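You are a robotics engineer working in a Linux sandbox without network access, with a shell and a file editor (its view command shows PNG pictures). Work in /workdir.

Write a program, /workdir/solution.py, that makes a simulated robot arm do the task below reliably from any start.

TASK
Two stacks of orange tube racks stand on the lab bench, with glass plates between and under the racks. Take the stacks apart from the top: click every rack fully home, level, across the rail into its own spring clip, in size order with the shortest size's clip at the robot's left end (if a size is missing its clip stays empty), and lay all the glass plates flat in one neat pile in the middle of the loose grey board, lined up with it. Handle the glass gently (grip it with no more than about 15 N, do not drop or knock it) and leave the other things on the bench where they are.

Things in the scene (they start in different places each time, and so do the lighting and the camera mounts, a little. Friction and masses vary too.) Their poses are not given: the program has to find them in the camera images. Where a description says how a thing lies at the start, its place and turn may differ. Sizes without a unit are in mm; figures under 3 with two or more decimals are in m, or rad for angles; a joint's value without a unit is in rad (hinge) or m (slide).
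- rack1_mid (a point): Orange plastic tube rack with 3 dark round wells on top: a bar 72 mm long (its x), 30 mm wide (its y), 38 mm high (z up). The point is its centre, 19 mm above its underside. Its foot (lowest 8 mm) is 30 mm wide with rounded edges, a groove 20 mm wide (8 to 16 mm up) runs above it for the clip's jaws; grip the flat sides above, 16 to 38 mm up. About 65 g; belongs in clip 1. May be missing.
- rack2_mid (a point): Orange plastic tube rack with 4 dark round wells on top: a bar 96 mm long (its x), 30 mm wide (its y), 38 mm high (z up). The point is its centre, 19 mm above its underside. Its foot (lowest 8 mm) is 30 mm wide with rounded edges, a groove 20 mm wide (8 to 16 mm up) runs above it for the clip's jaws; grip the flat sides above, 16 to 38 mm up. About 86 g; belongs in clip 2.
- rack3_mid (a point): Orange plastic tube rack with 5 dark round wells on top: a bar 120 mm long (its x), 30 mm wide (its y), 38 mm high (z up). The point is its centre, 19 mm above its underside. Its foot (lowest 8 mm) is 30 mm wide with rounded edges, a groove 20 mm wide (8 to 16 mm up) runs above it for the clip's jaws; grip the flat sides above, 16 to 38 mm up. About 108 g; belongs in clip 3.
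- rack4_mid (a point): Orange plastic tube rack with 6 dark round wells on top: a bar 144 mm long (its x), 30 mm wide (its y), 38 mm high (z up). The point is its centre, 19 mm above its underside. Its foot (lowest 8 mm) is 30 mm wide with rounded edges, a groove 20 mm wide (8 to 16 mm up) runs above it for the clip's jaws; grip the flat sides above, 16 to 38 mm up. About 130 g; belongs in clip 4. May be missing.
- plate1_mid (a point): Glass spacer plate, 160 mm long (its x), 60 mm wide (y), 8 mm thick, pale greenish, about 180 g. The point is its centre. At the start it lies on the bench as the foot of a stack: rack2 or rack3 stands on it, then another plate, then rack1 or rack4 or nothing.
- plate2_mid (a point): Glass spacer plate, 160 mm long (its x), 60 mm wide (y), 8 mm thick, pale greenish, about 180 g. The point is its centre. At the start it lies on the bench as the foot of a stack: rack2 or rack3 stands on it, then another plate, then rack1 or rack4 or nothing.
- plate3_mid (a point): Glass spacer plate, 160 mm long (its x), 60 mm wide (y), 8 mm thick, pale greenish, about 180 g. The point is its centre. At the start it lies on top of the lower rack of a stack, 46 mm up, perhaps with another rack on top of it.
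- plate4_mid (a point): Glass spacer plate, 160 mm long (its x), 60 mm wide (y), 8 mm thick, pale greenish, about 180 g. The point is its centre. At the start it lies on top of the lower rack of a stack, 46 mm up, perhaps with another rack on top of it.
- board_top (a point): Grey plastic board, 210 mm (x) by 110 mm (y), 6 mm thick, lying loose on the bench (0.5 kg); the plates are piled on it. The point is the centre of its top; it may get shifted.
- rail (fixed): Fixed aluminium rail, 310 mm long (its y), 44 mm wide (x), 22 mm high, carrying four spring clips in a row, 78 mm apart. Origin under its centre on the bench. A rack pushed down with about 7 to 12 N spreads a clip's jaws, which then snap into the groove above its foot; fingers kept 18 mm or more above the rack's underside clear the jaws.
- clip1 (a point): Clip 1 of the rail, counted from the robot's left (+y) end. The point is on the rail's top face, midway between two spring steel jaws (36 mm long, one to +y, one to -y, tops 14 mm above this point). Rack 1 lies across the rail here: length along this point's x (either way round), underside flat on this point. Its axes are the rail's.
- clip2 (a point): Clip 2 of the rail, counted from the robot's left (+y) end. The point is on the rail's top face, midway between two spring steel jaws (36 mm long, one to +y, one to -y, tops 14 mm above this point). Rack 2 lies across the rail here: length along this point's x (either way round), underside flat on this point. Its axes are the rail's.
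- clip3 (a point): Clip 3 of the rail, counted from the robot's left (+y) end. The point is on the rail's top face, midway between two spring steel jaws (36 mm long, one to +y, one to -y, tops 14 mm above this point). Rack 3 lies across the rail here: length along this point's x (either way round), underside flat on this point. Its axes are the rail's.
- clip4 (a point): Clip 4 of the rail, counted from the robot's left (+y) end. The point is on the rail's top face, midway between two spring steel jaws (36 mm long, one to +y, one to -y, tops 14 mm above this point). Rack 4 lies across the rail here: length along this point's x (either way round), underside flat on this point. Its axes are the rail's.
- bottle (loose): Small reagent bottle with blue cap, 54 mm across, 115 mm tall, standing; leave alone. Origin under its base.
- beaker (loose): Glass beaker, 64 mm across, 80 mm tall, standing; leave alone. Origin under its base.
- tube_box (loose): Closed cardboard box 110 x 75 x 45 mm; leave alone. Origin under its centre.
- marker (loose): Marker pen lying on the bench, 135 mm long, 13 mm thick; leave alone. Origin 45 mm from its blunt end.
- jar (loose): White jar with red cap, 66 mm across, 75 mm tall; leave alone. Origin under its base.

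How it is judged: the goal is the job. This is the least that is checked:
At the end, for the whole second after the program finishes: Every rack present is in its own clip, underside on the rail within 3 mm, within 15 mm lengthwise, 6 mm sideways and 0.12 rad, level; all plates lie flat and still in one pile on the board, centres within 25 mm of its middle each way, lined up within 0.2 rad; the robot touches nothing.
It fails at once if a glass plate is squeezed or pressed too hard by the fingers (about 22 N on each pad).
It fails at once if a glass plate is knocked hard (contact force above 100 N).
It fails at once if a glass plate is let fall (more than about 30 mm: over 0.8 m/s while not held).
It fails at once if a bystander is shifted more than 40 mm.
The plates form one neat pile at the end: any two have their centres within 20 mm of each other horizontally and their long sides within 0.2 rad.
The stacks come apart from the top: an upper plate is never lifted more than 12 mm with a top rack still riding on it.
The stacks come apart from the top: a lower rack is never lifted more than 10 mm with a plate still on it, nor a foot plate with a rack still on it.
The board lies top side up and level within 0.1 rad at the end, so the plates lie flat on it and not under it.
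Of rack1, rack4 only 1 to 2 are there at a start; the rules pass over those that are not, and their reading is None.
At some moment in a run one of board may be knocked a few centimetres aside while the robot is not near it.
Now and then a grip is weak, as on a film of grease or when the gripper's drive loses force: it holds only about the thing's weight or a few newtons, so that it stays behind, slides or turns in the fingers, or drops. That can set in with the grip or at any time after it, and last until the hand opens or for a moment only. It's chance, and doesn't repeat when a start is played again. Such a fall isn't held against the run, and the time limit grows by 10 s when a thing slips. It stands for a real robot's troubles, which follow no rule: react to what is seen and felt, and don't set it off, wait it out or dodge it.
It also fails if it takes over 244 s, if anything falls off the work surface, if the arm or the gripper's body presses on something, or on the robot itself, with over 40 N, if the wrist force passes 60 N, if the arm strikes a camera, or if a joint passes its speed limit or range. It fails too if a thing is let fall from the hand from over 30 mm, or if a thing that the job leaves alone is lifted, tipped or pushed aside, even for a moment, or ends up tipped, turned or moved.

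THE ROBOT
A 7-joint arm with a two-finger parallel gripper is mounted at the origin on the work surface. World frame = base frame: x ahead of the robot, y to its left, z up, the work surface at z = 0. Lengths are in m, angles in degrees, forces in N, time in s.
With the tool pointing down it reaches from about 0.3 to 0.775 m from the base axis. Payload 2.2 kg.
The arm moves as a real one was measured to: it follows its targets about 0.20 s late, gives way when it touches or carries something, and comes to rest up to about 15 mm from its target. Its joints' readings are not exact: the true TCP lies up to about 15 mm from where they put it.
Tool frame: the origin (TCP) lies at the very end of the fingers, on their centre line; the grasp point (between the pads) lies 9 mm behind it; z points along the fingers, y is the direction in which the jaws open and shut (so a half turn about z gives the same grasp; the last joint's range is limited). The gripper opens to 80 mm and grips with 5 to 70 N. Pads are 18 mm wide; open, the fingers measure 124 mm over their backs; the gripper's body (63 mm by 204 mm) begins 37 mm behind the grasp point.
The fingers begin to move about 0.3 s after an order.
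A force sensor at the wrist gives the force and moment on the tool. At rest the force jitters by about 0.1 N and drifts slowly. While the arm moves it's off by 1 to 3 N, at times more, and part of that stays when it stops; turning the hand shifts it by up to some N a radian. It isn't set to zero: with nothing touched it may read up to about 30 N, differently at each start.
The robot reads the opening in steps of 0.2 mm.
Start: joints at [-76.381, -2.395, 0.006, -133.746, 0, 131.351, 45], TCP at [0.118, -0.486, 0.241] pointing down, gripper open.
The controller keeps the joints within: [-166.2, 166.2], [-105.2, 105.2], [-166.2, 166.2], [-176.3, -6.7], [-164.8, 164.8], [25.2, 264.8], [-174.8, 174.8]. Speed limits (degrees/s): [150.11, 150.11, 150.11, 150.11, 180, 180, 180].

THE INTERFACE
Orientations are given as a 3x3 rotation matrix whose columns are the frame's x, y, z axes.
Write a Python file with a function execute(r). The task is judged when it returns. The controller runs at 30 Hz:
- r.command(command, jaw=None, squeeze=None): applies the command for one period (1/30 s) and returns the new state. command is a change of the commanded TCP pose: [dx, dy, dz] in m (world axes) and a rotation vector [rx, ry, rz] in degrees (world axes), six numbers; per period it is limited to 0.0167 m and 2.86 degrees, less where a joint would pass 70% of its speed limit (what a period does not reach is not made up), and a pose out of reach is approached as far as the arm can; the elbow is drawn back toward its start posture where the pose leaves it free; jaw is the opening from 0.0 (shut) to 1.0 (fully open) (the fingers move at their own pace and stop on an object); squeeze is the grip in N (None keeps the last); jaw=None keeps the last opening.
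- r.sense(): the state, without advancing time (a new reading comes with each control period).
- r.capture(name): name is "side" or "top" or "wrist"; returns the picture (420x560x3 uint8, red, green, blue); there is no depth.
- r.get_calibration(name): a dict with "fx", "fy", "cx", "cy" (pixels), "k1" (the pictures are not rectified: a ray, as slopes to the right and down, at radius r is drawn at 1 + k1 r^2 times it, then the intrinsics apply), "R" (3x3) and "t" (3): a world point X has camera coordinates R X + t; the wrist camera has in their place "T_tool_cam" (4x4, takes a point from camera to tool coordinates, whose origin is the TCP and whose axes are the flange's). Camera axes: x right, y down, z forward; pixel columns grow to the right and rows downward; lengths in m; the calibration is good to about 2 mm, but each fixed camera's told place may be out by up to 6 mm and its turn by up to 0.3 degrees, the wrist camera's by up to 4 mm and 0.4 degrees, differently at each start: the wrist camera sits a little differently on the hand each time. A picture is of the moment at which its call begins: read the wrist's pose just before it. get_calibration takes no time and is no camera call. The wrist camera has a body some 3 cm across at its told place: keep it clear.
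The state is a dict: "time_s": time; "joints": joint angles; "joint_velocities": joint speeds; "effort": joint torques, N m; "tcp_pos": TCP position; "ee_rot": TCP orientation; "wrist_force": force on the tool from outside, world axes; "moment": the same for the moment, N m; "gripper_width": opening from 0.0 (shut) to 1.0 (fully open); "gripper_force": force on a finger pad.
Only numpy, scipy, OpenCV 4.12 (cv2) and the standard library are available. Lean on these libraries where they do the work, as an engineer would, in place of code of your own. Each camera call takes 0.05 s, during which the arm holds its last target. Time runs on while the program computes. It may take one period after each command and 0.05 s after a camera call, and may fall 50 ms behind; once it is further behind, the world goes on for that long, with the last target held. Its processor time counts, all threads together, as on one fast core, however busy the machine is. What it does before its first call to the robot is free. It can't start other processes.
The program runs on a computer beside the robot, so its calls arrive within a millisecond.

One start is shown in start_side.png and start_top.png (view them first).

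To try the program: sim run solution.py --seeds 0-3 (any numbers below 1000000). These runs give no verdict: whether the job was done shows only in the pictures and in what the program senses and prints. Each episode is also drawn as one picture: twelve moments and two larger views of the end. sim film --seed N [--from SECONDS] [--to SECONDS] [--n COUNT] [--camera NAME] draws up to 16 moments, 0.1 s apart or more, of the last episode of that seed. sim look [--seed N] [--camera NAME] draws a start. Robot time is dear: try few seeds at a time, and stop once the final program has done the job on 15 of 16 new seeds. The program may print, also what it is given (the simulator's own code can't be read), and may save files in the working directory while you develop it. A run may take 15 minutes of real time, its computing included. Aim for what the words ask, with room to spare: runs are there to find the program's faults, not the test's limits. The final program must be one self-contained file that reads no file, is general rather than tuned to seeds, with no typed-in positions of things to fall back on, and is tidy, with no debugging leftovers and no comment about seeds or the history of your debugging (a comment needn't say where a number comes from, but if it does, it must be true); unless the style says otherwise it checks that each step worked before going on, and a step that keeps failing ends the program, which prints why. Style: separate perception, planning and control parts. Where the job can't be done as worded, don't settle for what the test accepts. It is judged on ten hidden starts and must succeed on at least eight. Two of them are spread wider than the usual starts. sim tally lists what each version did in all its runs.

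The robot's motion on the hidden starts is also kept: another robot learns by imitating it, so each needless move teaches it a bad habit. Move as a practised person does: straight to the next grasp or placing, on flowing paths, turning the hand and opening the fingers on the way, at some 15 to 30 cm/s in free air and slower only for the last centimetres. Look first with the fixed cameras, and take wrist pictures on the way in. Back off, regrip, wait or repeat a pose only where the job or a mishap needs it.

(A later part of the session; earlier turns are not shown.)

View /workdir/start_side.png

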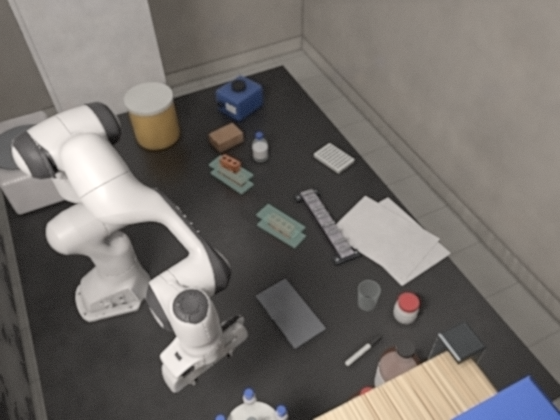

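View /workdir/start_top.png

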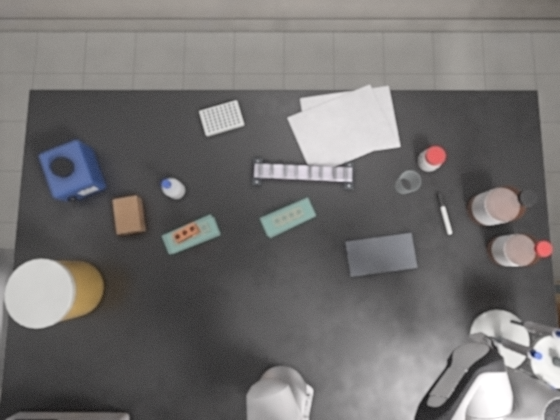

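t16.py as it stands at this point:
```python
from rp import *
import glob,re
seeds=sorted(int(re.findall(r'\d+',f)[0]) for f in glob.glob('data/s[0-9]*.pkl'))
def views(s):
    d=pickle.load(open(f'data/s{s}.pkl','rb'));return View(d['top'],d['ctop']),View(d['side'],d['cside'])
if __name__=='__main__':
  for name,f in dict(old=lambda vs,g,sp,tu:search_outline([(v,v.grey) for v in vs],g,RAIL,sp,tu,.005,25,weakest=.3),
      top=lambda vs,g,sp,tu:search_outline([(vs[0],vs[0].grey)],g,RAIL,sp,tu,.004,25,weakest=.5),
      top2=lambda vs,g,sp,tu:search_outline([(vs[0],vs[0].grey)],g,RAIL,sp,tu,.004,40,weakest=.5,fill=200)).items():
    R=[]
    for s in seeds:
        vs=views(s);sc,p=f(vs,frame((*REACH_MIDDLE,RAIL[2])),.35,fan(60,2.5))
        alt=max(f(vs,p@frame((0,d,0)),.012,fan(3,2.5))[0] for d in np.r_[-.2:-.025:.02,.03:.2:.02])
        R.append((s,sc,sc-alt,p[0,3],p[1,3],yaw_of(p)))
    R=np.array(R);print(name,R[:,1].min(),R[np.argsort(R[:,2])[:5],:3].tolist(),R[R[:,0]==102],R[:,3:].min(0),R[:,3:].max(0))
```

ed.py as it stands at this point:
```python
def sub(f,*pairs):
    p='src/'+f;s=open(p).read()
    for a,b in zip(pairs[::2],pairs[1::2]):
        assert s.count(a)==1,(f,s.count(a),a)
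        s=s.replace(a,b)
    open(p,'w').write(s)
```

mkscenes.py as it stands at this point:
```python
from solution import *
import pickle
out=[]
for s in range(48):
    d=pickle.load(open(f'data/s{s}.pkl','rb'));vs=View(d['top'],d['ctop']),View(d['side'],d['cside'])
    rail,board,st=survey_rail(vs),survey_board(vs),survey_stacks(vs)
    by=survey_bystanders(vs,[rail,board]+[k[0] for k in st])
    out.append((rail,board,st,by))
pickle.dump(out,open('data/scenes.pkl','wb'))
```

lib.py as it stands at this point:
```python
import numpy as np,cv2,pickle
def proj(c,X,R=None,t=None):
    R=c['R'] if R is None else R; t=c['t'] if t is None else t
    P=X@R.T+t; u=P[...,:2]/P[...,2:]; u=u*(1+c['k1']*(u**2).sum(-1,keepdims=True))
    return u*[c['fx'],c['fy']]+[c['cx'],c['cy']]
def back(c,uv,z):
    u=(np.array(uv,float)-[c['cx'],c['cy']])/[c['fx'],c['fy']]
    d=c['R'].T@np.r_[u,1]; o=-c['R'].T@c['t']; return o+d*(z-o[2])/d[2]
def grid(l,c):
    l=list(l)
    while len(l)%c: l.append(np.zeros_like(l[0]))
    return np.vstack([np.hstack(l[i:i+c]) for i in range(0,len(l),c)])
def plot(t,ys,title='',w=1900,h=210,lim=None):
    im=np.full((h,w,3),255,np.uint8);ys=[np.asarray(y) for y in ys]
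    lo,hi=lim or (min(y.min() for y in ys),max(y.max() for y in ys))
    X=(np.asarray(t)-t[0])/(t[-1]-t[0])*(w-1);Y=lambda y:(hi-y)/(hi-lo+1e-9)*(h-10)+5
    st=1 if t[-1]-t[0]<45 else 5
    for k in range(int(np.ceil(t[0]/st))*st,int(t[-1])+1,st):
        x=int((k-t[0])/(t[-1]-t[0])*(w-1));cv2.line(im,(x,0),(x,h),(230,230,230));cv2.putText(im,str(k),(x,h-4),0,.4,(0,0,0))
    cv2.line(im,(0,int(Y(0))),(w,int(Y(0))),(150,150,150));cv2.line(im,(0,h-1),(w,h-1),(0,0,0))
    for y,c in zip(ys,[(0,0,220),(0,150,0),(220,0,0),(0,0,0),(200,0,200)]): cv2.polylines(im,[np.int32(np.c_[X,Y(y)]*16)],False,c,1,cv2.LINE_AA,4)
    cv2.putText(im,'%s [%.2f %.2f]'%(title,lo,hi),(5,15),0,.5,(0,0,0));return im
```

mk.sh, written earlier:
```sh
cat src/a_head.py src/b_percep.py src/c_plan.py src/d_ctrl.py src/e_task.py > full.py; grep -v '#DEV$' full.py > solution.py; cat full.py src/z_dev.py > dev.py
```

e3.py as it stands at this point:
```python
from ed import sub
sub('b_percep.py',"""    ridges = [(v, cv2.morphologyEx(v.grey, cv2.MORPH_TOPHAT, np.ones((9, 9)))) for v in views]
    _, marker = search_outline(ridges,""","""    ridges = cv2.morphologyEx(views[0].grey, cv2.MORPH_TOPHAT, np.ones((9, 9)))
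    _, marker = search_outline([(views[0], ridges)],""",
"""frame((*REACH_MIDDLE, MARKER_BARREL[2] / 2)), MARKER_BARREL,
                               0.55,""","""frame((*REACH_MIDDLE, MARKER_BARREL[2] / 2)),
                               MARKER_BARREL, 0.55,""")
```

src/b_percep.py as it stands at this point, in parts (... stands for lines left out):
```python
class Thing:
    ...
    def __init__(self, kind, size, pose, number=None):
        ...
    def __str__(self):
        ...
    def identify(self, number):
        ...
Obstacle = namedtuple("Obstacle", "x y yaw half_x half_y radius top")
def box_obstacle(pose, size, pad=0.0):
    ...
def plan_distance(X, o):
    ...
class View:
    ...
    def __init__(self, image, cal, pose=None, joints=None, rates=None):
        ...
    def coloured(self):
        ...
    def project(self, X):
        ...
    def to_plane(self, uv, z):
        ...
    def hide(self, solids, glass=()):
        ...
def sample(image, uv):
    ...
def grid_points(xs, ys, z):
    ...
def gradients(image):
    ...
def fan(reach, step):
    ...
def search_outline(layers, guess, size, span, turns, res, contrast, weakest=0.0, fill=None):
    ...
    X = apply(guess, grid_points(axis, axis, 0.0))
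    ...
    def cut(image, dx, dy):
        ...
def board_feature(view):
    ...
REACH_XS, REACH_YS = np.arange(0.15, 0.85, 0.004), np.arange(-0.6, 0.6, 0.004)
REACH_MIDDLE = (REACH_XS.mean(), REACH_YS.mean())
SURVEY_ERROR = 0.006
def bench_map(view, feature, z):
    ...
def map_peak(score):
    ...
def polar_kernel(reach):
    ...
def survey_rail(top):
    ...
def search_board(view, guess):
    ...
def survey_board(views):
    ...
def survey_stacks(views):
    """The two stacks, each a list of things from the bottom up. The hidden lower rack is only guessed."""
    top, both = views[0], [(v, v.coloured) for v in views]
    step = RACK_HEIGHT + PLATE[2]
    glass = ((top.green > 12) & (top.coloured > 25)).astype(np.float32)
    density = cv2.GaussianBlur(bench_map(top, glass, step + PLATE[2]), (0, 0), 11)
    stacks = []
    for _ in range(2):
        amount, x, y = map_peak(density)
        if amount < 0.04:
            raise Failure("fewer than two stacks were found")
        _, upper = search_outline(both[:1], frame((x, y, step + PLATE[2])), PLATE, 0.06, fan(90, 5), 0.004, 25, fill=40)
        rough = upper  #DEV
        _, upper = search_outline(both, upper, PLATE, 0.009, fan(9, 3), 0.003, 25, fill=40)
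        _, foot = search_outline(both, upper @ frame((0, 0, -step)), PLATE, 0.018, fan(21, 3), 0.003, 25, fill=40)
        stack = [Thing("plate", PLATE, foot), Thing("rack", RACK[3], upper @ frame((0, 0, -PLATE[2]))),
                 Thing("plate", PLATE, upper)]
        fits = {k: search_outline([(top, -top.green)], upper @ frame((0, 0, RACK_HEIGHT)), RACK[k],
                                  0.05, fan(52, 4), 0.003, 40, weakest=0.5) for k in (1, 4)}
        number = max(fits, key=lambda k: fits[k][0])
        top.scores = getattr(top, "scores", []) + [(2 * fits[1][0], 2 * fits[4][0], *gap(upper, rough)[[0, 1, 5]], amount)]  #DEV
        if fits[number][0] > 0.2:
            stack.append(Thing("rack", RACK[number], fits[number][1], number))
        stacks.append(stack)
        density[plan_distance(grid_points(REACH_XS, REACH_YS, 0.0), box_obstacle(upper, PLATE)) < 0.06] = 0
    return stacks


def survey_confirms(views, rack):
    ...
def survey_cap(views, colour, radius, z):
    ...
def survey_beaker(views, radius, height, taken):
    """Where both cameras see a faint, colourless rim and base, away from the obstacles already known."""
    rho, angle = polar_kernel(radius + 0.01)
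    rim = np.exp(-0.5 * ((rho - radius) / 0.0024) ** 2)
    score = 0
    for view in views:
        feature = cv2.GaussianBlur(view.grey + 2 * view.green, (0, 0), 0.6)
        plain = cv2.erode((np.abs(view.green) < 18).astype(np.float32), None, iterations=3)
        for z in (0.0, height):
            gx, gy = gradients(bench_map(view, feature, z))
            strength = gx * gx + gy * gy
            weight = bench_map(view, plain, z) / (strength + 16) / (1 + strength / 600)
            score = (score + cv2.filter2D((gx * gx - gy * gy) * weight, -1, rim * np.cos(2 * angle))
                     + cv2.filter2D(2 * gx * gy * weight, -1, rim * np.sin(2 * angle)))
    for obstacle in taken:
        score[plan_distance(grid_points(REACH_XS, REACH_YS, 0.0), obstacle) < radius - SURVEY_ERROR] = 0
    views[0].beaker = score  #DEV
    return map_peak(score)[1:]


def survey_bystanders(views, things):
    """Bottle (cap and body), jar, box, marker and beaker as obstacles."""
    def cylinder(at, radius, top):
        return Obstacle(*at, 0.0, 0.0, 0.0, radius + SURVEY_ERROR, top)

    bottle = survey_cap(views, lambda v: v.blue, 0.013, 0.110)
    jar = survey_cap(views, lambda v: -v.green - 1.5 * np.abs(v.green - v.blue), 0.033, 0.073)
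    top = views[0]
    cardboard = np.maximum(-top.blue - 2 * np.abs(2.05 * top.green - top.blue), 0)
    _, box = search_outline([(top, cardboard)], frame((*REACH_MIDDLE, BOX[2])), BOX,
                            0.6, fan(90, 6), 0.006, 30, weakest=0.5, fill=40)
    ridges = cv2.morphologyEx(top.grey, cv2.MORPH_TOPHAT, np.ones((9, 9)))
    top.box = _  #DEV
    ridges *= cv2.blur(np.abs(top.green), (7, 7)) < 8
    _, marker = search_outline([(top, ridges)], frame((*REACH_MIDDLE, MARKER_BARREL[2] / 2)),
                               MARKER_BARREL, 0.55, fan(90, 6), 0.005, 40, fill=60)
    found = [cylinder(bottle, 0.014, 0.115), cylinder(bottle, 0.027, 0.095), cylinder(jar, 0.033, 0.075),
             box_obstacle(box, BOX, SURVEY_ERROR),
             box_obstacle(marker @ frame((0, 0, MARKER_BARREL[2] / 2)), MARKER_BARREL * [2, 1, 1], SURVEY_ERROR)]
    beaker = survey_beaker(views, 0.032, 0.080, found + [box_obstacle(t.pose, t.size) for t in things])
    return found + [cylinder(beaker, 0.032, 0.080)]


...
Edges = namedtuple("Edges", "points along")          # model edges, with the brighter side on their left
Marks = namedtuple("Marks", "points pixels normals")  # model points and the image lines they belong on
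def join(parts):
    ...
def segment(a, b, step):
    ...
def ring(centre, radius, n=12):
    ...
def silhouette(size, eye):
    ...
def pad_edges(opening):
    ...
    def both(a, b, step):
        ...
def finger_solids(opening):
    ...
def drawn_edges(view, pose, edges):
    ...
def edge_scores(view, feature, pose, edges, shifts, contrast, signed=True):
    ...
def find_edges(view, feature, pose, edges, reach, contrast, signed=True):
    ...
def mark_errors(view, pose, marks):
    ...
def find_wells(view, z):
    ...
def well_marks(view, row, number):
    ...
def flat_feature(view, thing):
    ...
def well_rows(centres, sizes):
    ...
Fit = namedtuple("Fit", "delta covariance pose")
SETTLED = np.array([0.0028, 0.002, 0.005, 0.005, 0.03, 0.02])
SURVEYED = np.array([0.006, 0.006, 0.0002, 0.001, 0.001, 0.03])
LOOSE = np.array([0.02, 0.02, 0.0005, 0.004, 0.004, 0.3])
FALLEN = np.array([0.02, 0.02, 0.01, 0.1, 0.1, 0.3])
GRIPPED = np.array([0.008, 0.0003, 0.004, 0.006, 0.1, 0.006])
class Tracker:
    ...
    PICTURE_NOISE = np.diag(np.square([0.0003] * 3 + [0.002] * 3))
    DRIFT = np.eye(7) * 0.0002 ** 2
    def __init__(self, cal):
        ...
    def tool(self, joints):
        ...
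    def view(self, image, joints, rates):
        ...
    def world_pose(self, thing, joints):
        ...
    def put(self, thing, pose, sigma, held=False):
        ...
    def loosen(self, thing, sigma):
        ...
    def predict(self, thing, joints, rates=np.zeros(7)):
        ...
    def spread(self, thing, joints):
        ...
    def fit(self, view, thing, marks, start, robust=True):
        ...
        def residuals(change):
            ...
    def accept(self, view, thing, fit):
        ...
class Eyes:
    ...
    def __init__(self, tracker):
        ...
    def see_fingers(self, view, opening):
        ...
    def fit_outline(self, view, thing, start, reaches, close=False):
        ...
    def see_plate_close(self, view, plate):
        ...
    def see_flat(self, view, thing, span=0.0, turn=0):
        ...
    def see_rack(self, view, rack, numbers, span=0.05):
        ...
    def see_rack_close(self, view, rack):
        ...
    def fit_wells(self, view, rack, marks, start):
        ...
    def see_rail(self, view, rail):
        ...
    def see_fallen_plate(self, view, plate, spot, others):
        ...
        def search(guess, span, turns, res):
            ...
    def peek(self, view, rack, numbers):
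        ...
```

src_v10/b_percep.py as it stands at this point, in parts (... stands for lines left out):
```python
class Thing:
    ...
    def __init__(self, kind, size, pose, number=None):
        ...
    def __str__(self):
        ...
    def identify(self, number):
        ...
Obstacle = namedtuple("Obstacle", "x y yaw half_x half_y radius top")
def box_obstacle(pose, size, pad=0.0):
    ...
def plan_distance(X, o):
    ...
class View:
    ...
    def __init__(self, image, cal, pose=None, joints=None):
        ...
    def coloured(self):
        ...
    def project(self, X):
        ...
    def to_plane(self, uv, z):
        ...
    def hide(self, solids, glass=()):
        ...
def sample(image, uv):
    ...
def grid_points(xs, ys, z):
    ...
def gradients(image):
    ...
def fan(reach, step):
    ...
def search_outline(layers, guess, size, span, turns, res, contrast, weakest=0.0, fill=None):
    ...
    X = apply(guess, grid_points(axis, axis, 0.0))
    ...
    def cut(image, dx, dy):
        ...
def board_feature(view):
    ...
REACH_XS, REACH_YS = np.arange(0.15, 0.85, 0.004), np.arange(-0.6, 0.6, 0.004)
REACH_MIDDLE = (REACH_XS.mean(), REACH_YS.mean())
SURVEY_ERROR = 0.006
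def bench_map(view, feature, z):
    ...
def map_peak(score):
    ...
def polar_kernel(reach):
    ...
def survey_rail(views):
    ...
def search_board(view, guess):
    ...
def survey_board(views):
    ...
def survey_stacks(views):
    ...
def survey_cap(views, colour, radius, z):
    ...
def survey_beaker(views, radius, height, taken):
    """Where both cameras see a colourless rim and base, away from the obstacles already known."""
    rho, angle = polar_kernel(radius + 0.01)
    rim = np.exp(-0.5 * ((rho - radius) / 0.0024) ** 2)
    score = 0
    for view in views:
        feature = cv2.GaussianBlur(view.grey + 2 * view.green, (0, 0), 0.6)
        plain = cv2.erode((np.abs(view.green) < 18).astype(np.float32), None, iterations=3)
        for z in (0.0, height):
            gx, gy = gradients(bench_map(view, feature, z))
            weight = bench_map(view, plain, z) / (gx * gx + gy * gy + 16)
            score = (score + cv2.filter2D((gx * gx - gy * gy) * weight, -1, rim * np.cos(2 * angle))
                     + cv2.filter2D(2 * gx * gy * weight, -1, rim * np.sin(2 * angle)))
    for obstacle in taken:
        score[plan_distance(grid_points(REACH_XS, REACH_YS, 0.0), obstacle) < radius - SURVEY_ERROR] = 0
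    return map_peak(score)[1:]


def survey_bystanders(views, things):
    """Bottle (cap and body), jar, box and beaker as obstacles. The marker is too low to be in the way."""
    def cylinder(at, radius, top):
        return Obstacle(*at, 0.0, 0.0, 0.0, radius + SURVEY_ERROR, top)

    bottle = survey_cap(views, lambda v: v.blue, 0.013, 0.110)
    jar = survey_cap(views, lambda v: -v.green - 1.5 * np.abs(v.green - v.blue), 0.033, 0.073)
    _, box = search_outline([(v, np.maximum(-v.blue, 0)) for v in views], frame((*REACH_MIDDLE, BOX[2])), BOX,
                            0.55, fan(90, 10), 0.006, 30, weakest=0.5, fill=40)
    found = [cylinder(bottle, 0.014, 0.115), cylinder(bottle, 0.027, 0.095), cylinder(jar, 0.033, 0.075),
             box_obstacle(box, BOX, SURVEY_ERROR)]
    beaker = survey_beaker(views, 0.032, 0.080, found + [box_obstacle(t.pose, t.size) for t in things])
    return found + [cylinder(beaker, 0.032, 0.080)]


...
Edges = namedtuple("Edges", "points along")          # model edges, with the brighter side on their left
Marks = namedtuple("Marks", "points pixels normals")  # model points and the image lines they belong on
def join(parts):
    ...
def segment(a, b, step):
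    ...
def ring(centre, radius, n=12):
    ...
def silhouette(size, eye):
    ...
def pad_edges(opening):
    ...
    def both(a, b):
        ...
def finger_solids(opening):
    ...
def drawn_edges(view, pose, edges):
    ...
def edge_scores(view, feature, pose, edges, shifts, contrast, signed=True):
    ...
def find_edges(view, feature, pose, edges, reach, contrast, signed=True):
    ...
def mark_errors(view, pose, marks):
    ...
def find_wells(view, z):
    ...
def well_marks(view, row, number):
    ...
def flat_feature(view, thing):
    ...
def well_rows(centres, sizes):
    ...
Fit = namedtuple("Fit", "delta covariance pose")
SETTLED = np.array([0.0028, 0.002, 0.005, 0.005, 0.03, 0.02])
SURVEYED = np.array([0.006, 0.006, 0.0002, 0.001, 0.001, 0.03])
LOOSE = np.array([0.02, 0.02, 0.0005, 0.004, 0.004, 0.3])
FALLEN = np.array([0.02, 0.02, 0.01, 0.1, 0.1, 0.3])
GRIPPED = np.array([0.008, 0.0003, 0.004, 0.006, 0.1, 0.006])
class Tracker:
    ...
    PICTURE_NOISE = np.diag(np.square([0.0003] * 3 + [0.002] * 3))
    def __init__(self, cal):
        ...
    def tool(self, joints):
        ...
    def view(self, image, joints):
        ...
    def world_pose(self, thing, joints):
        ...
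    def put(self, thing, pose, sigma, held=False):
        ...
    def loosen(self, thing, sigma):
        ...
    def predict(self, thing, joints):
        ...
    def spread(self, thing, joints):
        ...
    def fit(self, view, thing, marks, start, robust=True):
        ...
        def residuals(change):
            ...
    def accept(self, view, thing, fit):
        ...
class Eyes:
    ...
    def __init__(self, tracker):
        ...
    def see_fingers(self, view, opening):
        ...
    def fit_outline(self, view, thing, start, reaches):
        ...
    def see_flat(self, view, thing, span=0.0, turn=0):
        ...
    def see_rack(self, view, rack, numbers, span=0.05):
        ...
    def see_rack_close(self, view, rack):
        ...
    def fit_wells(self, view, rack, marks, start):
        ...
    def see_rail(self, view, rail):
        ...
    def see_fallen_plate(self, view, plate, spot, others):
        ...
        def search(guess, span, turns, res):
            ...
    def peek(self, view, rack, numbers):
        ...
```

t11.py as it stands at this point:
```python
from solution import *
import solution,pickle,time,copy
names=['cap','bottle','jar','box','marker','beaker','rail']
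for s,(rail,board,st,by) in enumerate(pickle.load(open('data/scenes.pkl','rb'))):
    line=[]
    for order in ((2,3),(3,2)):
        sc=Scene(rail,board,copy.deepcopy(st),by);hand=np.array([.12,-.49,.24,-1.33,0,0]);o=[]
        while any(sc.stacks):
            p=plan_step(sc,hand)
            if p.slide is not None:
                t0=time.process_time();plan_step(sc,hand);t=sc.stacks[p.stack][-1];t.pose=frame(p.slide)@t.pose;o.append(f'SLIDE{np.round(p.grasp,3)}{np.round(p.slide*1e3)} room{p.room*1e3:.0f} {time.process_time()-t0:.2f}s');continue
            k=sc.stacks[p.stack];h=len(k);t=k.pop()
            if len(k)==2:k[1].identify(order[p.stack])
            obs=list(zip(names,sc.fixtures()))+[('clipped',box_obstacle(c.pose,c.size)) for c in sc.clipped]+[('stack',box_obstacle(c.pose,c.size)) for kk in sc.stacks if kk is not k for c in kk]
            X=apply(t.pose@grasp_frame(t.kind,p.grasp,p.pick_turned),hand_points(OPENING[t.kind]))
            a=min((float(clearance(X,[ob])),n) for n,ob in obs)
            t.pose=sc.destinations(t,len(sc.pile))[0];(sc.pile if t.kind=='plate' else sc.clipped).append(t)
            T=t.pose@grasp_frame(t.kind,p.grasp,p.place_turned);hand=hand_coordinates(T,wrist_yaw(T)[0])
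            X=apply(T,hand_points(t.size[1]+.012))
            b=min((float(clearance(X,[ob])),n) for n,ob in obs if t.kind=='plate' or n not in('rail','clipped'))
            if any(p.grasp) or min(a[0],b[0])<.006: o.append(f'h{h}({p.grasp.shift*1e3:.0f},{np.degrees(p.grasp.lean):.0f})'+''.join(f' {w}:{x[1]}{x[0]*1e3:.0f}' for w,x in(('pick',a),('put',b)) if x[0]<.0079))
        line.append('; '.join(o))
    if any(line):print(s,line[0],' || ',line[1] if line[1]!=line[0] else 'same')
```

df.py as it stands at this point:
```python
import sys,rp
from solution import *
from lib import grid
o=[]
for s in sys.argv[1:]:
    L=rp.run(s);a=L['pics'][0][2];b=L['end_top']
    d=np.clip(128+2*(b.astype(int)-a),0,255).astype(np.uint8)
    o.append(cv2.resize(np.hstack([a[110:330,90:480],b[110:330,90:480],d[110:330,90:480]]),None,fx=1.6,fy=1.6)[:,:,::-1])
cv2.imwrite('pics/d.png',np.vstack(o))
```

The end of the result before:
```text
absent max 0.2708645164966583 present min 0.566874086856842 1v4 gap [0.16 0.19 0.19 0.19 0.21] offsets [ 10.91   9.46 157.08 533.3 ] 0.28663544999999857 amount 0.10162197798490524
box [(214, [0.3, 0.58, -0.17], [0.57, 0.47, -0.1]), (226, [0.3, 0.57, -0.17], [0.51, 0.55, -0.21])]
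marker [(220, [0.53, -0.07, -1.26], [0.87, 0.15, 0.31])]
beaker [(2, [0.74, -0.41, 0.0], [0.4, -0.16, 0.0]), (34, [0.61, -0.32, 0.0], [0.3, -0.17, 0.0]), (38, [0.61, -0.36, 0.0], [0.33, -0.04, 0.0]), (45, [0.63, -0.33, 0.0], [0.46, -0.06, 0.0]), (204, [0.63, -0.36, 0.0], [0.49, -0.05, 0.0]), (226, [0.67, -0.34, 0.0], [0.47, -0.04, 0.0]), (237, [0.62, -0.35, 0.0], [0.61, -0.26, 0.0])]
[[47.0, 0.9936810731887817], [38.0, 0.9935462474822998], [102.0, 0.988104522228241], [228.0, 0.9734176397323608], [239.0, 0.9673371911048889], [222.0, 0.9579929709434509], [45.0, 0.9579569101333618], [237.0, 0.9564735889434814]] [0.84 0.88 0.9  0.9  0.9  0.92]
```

```bash
cd /workdir && cat > t19.py <<'E'
from t16 import *
old=pickle.load(open('data/scenes_old.pkl','rb'));new=pickle.load(open('data/scenes.pkl','rb'))
G=grid_points(REACH_XS,REACH_YS,0.);rho,ang=polar_kernel(.045);rim=np.exp(-.5*((rho-.032)/.0024)**2)
D={}
for s in seeds:
    vs=views(s);r,b,st,by=new[s];free=np.ones(G.shape[:2],bool)
    for o in by[:5]+[box_obstacle(t.pose,t.size) for t in [r,b]+[k[0] for k in st]]: free&=plan_distance(G,o)>.026
    P=[]
    for v in vs:
        f=cv2.GaussianBlur(v.grey+2*v.green,(0,0),.6);plain=cv2.erode((np.abs(v.green)<18).astype(np.float32),None,iterations=3)
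        for z in (0,.08):
            gx,gy=gradients(bench_map(v,f,z));w=bench_map(v,plain,z)/(gx*gx+gy*gy+16)
            u=cv2.filter2D((gx*gx-gy*gy)*w,-1,rim*np.cos(2*ang))+cv2.filter2D(2*gx*gy*w,-1,rim*np.sin(2*ang))
            w=bench_map(v,plain,z)/np.sqrt(gx*gx+gy*gy+16)
            sg=-cv2.filter2D(gx*w,-1,rim*np.cos(ang))-cv2.filter2D(gy*w,-1,rim*np.sin(ang))
            # plain interior
            e=cv2.filter2D(((gx*gx+gy*gy)>900).astype(np.float32),-1,(rho<.026)/(rho<.026).sum())
            P.append((u/rim.sum(),sg/rim.sum(),e))
    t=np.array(old[s][3][5][:2]) if s!=228 else np.array([.70,-.36])
    D[s]=(np.array(P),free,np.linalg.norm(G[...,:2]-t,axis=-1)<(.025 if s!=228 else .04))
def ev(name,f):
    R=[]
    for s,(P,free,near) in D.items():
        S=f(P)*free;R.append((round(float(S[~near].max()/S[near].max()),2),s))
    print(name,sorted(R)[::-1][:7],np.median([r[0] for r in R]))
ev('old',lambda P:P[:,0].sum(0))
for k in (.3,.6,1): ev(f'signed side {k}',lambda P:P[:,0].sum(0)+k*P[2:,1].sum(0));ev(f'signed all {k}',lambda P:P[:,0].sum(0)+k*P[:,1].sum(0))
for k in (.5,1.5):
    ev(f'plain {k}',lambda P:P[:,0].sum(0)-k*P[:,2].sum(0));ev(f'plain+signed {k}',lambda P:P[:,0].sum(0)+.6*P[2:,1].sum(0)-k*P[:,2].sum(0))
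    ev(f'plain+signedall {k}',lambda P:P[:,0].sum(0)+.6*P[:,1].sum(0)-k*P[:,2].sum(0))
E
python3 t19.py
```

```text
old [(1.19, 228), (0.96, 237), (0.95, 214), (0.95, 102), (0.95, 38), (0.92, 226), (0.9, 239)] 0.535
signed side 0.3 [(1.11, 228), (1.11, 47), (1.07, 224), (0.96, 236), (0.95, 225), (0.87, 215), (0.87, 21)] 0.6
signed all 0.3 [(1.1, 228), (0.98, 47), (0.95, 224), (0.86, 102), (0.8, 236), (0.79, 225), (0.78, 220)] 0.56
signed side 0.6 [(1.53, 47), (1.35, 236), (1.31, 224), (1.29, 228), (1.2, 225), (1.16, 222), (1.12, 215)] 0.6799999999999999
signed all 0.6 [(1.22, 47), (1.15, 228), (1.06, 224), (0.93, 236), (0.92, 102), (0.9, 212), (0.88, 225)] 0.625
signed side 1 [(2.22, 47), (1.96, 236), (1.56, 222), (1.54, 224), (1.52, 225), (1.47, 228), (1.46, 215)] 0.77
signed all 1 [(1.47, 47), (1.21, 228), (1.19, 212), (1.13, 224), (1.09, 236), (1.02, 214), (0.99, 226)] 0.68
plain 0.5 [(1.06, 228), (1.03, 45), (0.98, 38), (0.96, 226), (0.94, 214), (0.88, 34), (0.87, 239)] 0.5
plain+signed 0.5 [(1.51, 47), (1.25, 2), (1.16, 228), (1.15, 236), (1.14, 21), (1.12, 215), (1.08, 224)] 0.6
plain+signedall 0.5 [(1.21, 228), (1.14, 47), (1.12, 212), (0.91, 2), (0.89, 21), (0.88, 220), (0.87, 224)] 0.565
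plain 1.5 [(8.77, 2), (5.22, 37), (3.31, 10), (2.51, 45), (1.96, 233), (1.86, 31), (1.39, 212)] 0.6
plain+signed 1.5 [(4.03, 37), (4.0, 2), (2.27, 212), (2.13, 47), (1.78, 233), (1.63, 31), (1.49, 10)] 0.66
plain+signedall 1.5 [(2.15, 212), (1.95, 37), (1.78, 2), (1.63, 228), (1.28, 47), (1.23, 10), (1.21, 233)] 0.595
```

```bash
cd /workdir && cat > e10.py <<'E'
from ed import sub
sub('b_percep.py',"""            strength = gx * gx + gy * gy
            weight = bench_map(view, plain, z) / (strength + 16) / (1 + strength / 600)
""","""            weight = bench_map(view, plain, z) / (gx * gx + gy * gy + 16)
""",'"""Where both cameras see a faint, colourless rim and base, away from the obstacles already known."""',
'''"""Where the cameras see a colourless rim and base, away from the obstacles already known.

    Glare can all but hide the glass, so a close runner-up is given as well.
    """''',
"""    for obstacle in taken:
        score[plan_distance(grid_points(REACH_XS, REACH_YS, 0.0), obstacle) < radius - SURVEY_ERROR] = 0
    views[0].beaker = score  #DEV
    return map_peak(score)[1:]
""","""    bench = grid_points(REACH_XS, REACH_YS, 0.0)
    for obstacle in taken:
        score[plan_distance(bench, obstacle) < radius - SURVEY_ERROR] = 0
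    best, *first = map_peak(score)
    score[np.linalg.norm(bench[..., :2] - first, axis=-1) < radius] = 0
    next_best, *second = map_peak(score)
    return [first, second] if next_best > 0.83 * best else [first]
""","    top.box = _  #DEV\n","",
"""    beaker = survey_beaker(views, 0.032, 0.080, found + [box_obstacle(t.pose, t.size) for t in things])
    return found + [cylinder(beaker, 0.032, 0.080)]
""","""    beakers = survey_beaker(views, 0.032, 0.080, found + [box_obstacle(t.pose, t.size) for t in things])
    return found + [cylinder(beaker, 0.032, 0.080) for beaker in beakers]
""","        rough = upper  #DEV\n","","""        top.scores = getattr(top, "scores", []) + [(2 * fits[1][0], 2 * fits[4][0], *gap(upper, rough)[[0, 1, 5]], amount)]  #DEV\n""","")
E
python3 e10.py; sh mk.sh; cat > mkscenes.py <<'E'
from t16 import *
out={}
for s in seeds:
    vs=views(s);rail,board,st=survey_rail(vs[0]),survey_board(vs),survey_stacks(vs)
    out[s]=(rail,board,st,survey_bystanders(vs,[rail,board]+[k[0] for k in st]))
    if len(out[s][3])>6: print(s,[np.round(o[:2],2) for o in out[s][3][5:]])
pickle.dump(out,open('data/scenes.pkl','wb'))
E
python3 mkscenes.py; python3 - <<'E'
s=open('t11.py').read()
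s=s.replace("enumerate(pickle.load(open('data/scenes.pkl','rb')))","pickle.load(open('data/scenes.pkl','rb')).items()").replace("list(zip(names,sc.fixtures()))","list(zip(names[:-1]+['beaker2'],sc.bystanders))+[('rail',sc.fixtures()[-1])]").replace("if any(p.grasp) or min(a[0],b[0])<.006:","if p.cost>11 or min(a[0],b[0])<.0045:").replace(":.0f})'+''",":.0f})c{p.cost:.0f}'+''")
open('t11.py','w').write(s)
E
python3 t11.py
```

```text
34 [array([ 0.61, -0.32]), array([ 0.3 , -0.17])]
38 [array([ 0.61, -0.36]), array([ 0.33, -0.04])]
102 [array([ 0.58, -0.38]), array([ 0.51, -0.58])]
214 [array([ 0.66, -0.26]), array([ 0.51, -0.56])]
226 [array([ 0.67, -0.34]), array([ 0.47, -0.04])]
228 [array([ 0.51, -0.58]), array([ 0.45, -0.1 ])]
237 [array([ 0.62, -0.35]), array([ 0.15, -0.6 ])]
239 [array([ 0.65, -0.32]), array([ 0.53, -0.55])]
1   ||  SLIDE[-0.066 -0.   ][-50.   0.   0.] room8 0.06s
6 h2(10,12)c16 pick:beaker1; h1(30,12)c16 pick:clipped-4  ||  same
27 SLIDE[-0.066 -0.   ][ 0. 50.  0.] room8 0.06s  ||  same
31 h2(0,-12)c6 pick:beaker4  ||  same
33   ||  SLIDE[-0.066 -0.   ][-35. -61.   0.] room8 0.05s
42 SLIDE[0.066 0.   ][-15.  26.   0.] room8 0.03s  ||  SLIDE[0.066 0.   ][-15.  26.   0.] room8 0.02s
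101 h1(10,24)c16 pick:beaker4 put:bottle7  ||  same
102 h4(20,12)c14 put:cap2  ||  h4(20,12)c14 put:cap2; SLIDE[0.066 0.   ][-26.  15.   0.] room8 0.07s
204   ||  SLIDE[-0.066 -0.   ][-70.   0.   0.] room8 0.05s
208 h4(-30,-24)c12  ||  same
209 SLIDE[0.066 0.   ][-50.   0.   0.] room8 0.05s  ||  SLIDE[0.066 0.   ][-50.   0.   0.] room8 0.04s
220 h4(0,0)c113; h1(30,24)c16 pick:clipped-2  ||  h4(0,0)c113
224 SLIDE[-0.066 -0.628][-50.   0.   0.] room7 0.08s  ||  
227 SLIDE[-0.066 -0.   ][-26.  15.   0.] room8 0.08s  ||  SLIDE[0.066 0.   ][-26.  15.   0.] room8 0.08s
228 h3(-30,-24)c12 put:beaker28; h2(-30,-24)c42 pick:bottle-3; SLIDE[0.066 0.419][-43. -25.   0.] room8 0.03s  ||  h3(-30,-24)c12 put:beaker28; h2(-30,-24)c43 pick:bottle-3; SLIDE[0.066 0.419][-43. -25.   0.] room8 0.05s
233 h4(-30,-24)c12  ||  same
236 SLIDE[-0.066 -0.209][-43.  25.   0.] room8 0.07s  ||  SLIDE[0.066 0.   ][-43.  25.   0.] room8 0.08s
```

```bash
cd /workdir && cat > t20.py <<'E'
from t16 import *
from lib import grid
sc=pickle.load(open('data/scenes.pkl','rb'));o=[]
for s in map(int,sys.argv[1:]):
    r,b,st,by=sc[s];S=Scene(r,b,st,by);im=np.full((560,900,3),255,np.uint8)
    px=lambda X:np.int32(np.c_[450-X[:,1]*750,690-X[:,0]*750])
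    def box(p,z,c): cv2.polylines(im,[px(apply(p,corners(z)[:4]))],True,c,1,cv2.LINE_AA)
    box(r.pose,RAIL,(0,0,0));box(b.pose,BOARD,(99,99,99))
    for k in (1,2,3,4): box(S.seat(k),RACK[k],(200,150,255))
    for k in st:
        for t,c in zip(k,[(0,150,0),(200,200,200),(200,150,0),(0,0,255)]): box(t.pose,t.size,c)
    for q in by:
        if q.half_x: box(frame((q.x,q.y,0),q.yaw),np.array([2*q.half_x,2*q.half_y,0]),(150,0,150))
        else: cv2.circle(im,tuple(px(np.array([[q.x,q.y]]))[0]),int((q.radius-.006)*750),(150,0,150))
    cv2.putText(im,str(s),(5,30),0,1,(0,0,0));o.append(im[:480])
cv2.imwrite('pics/d.png',grid(o,2))
E
python3 t20.py 220 228 101 224 6 102
```

View /workdir/pics/d.png

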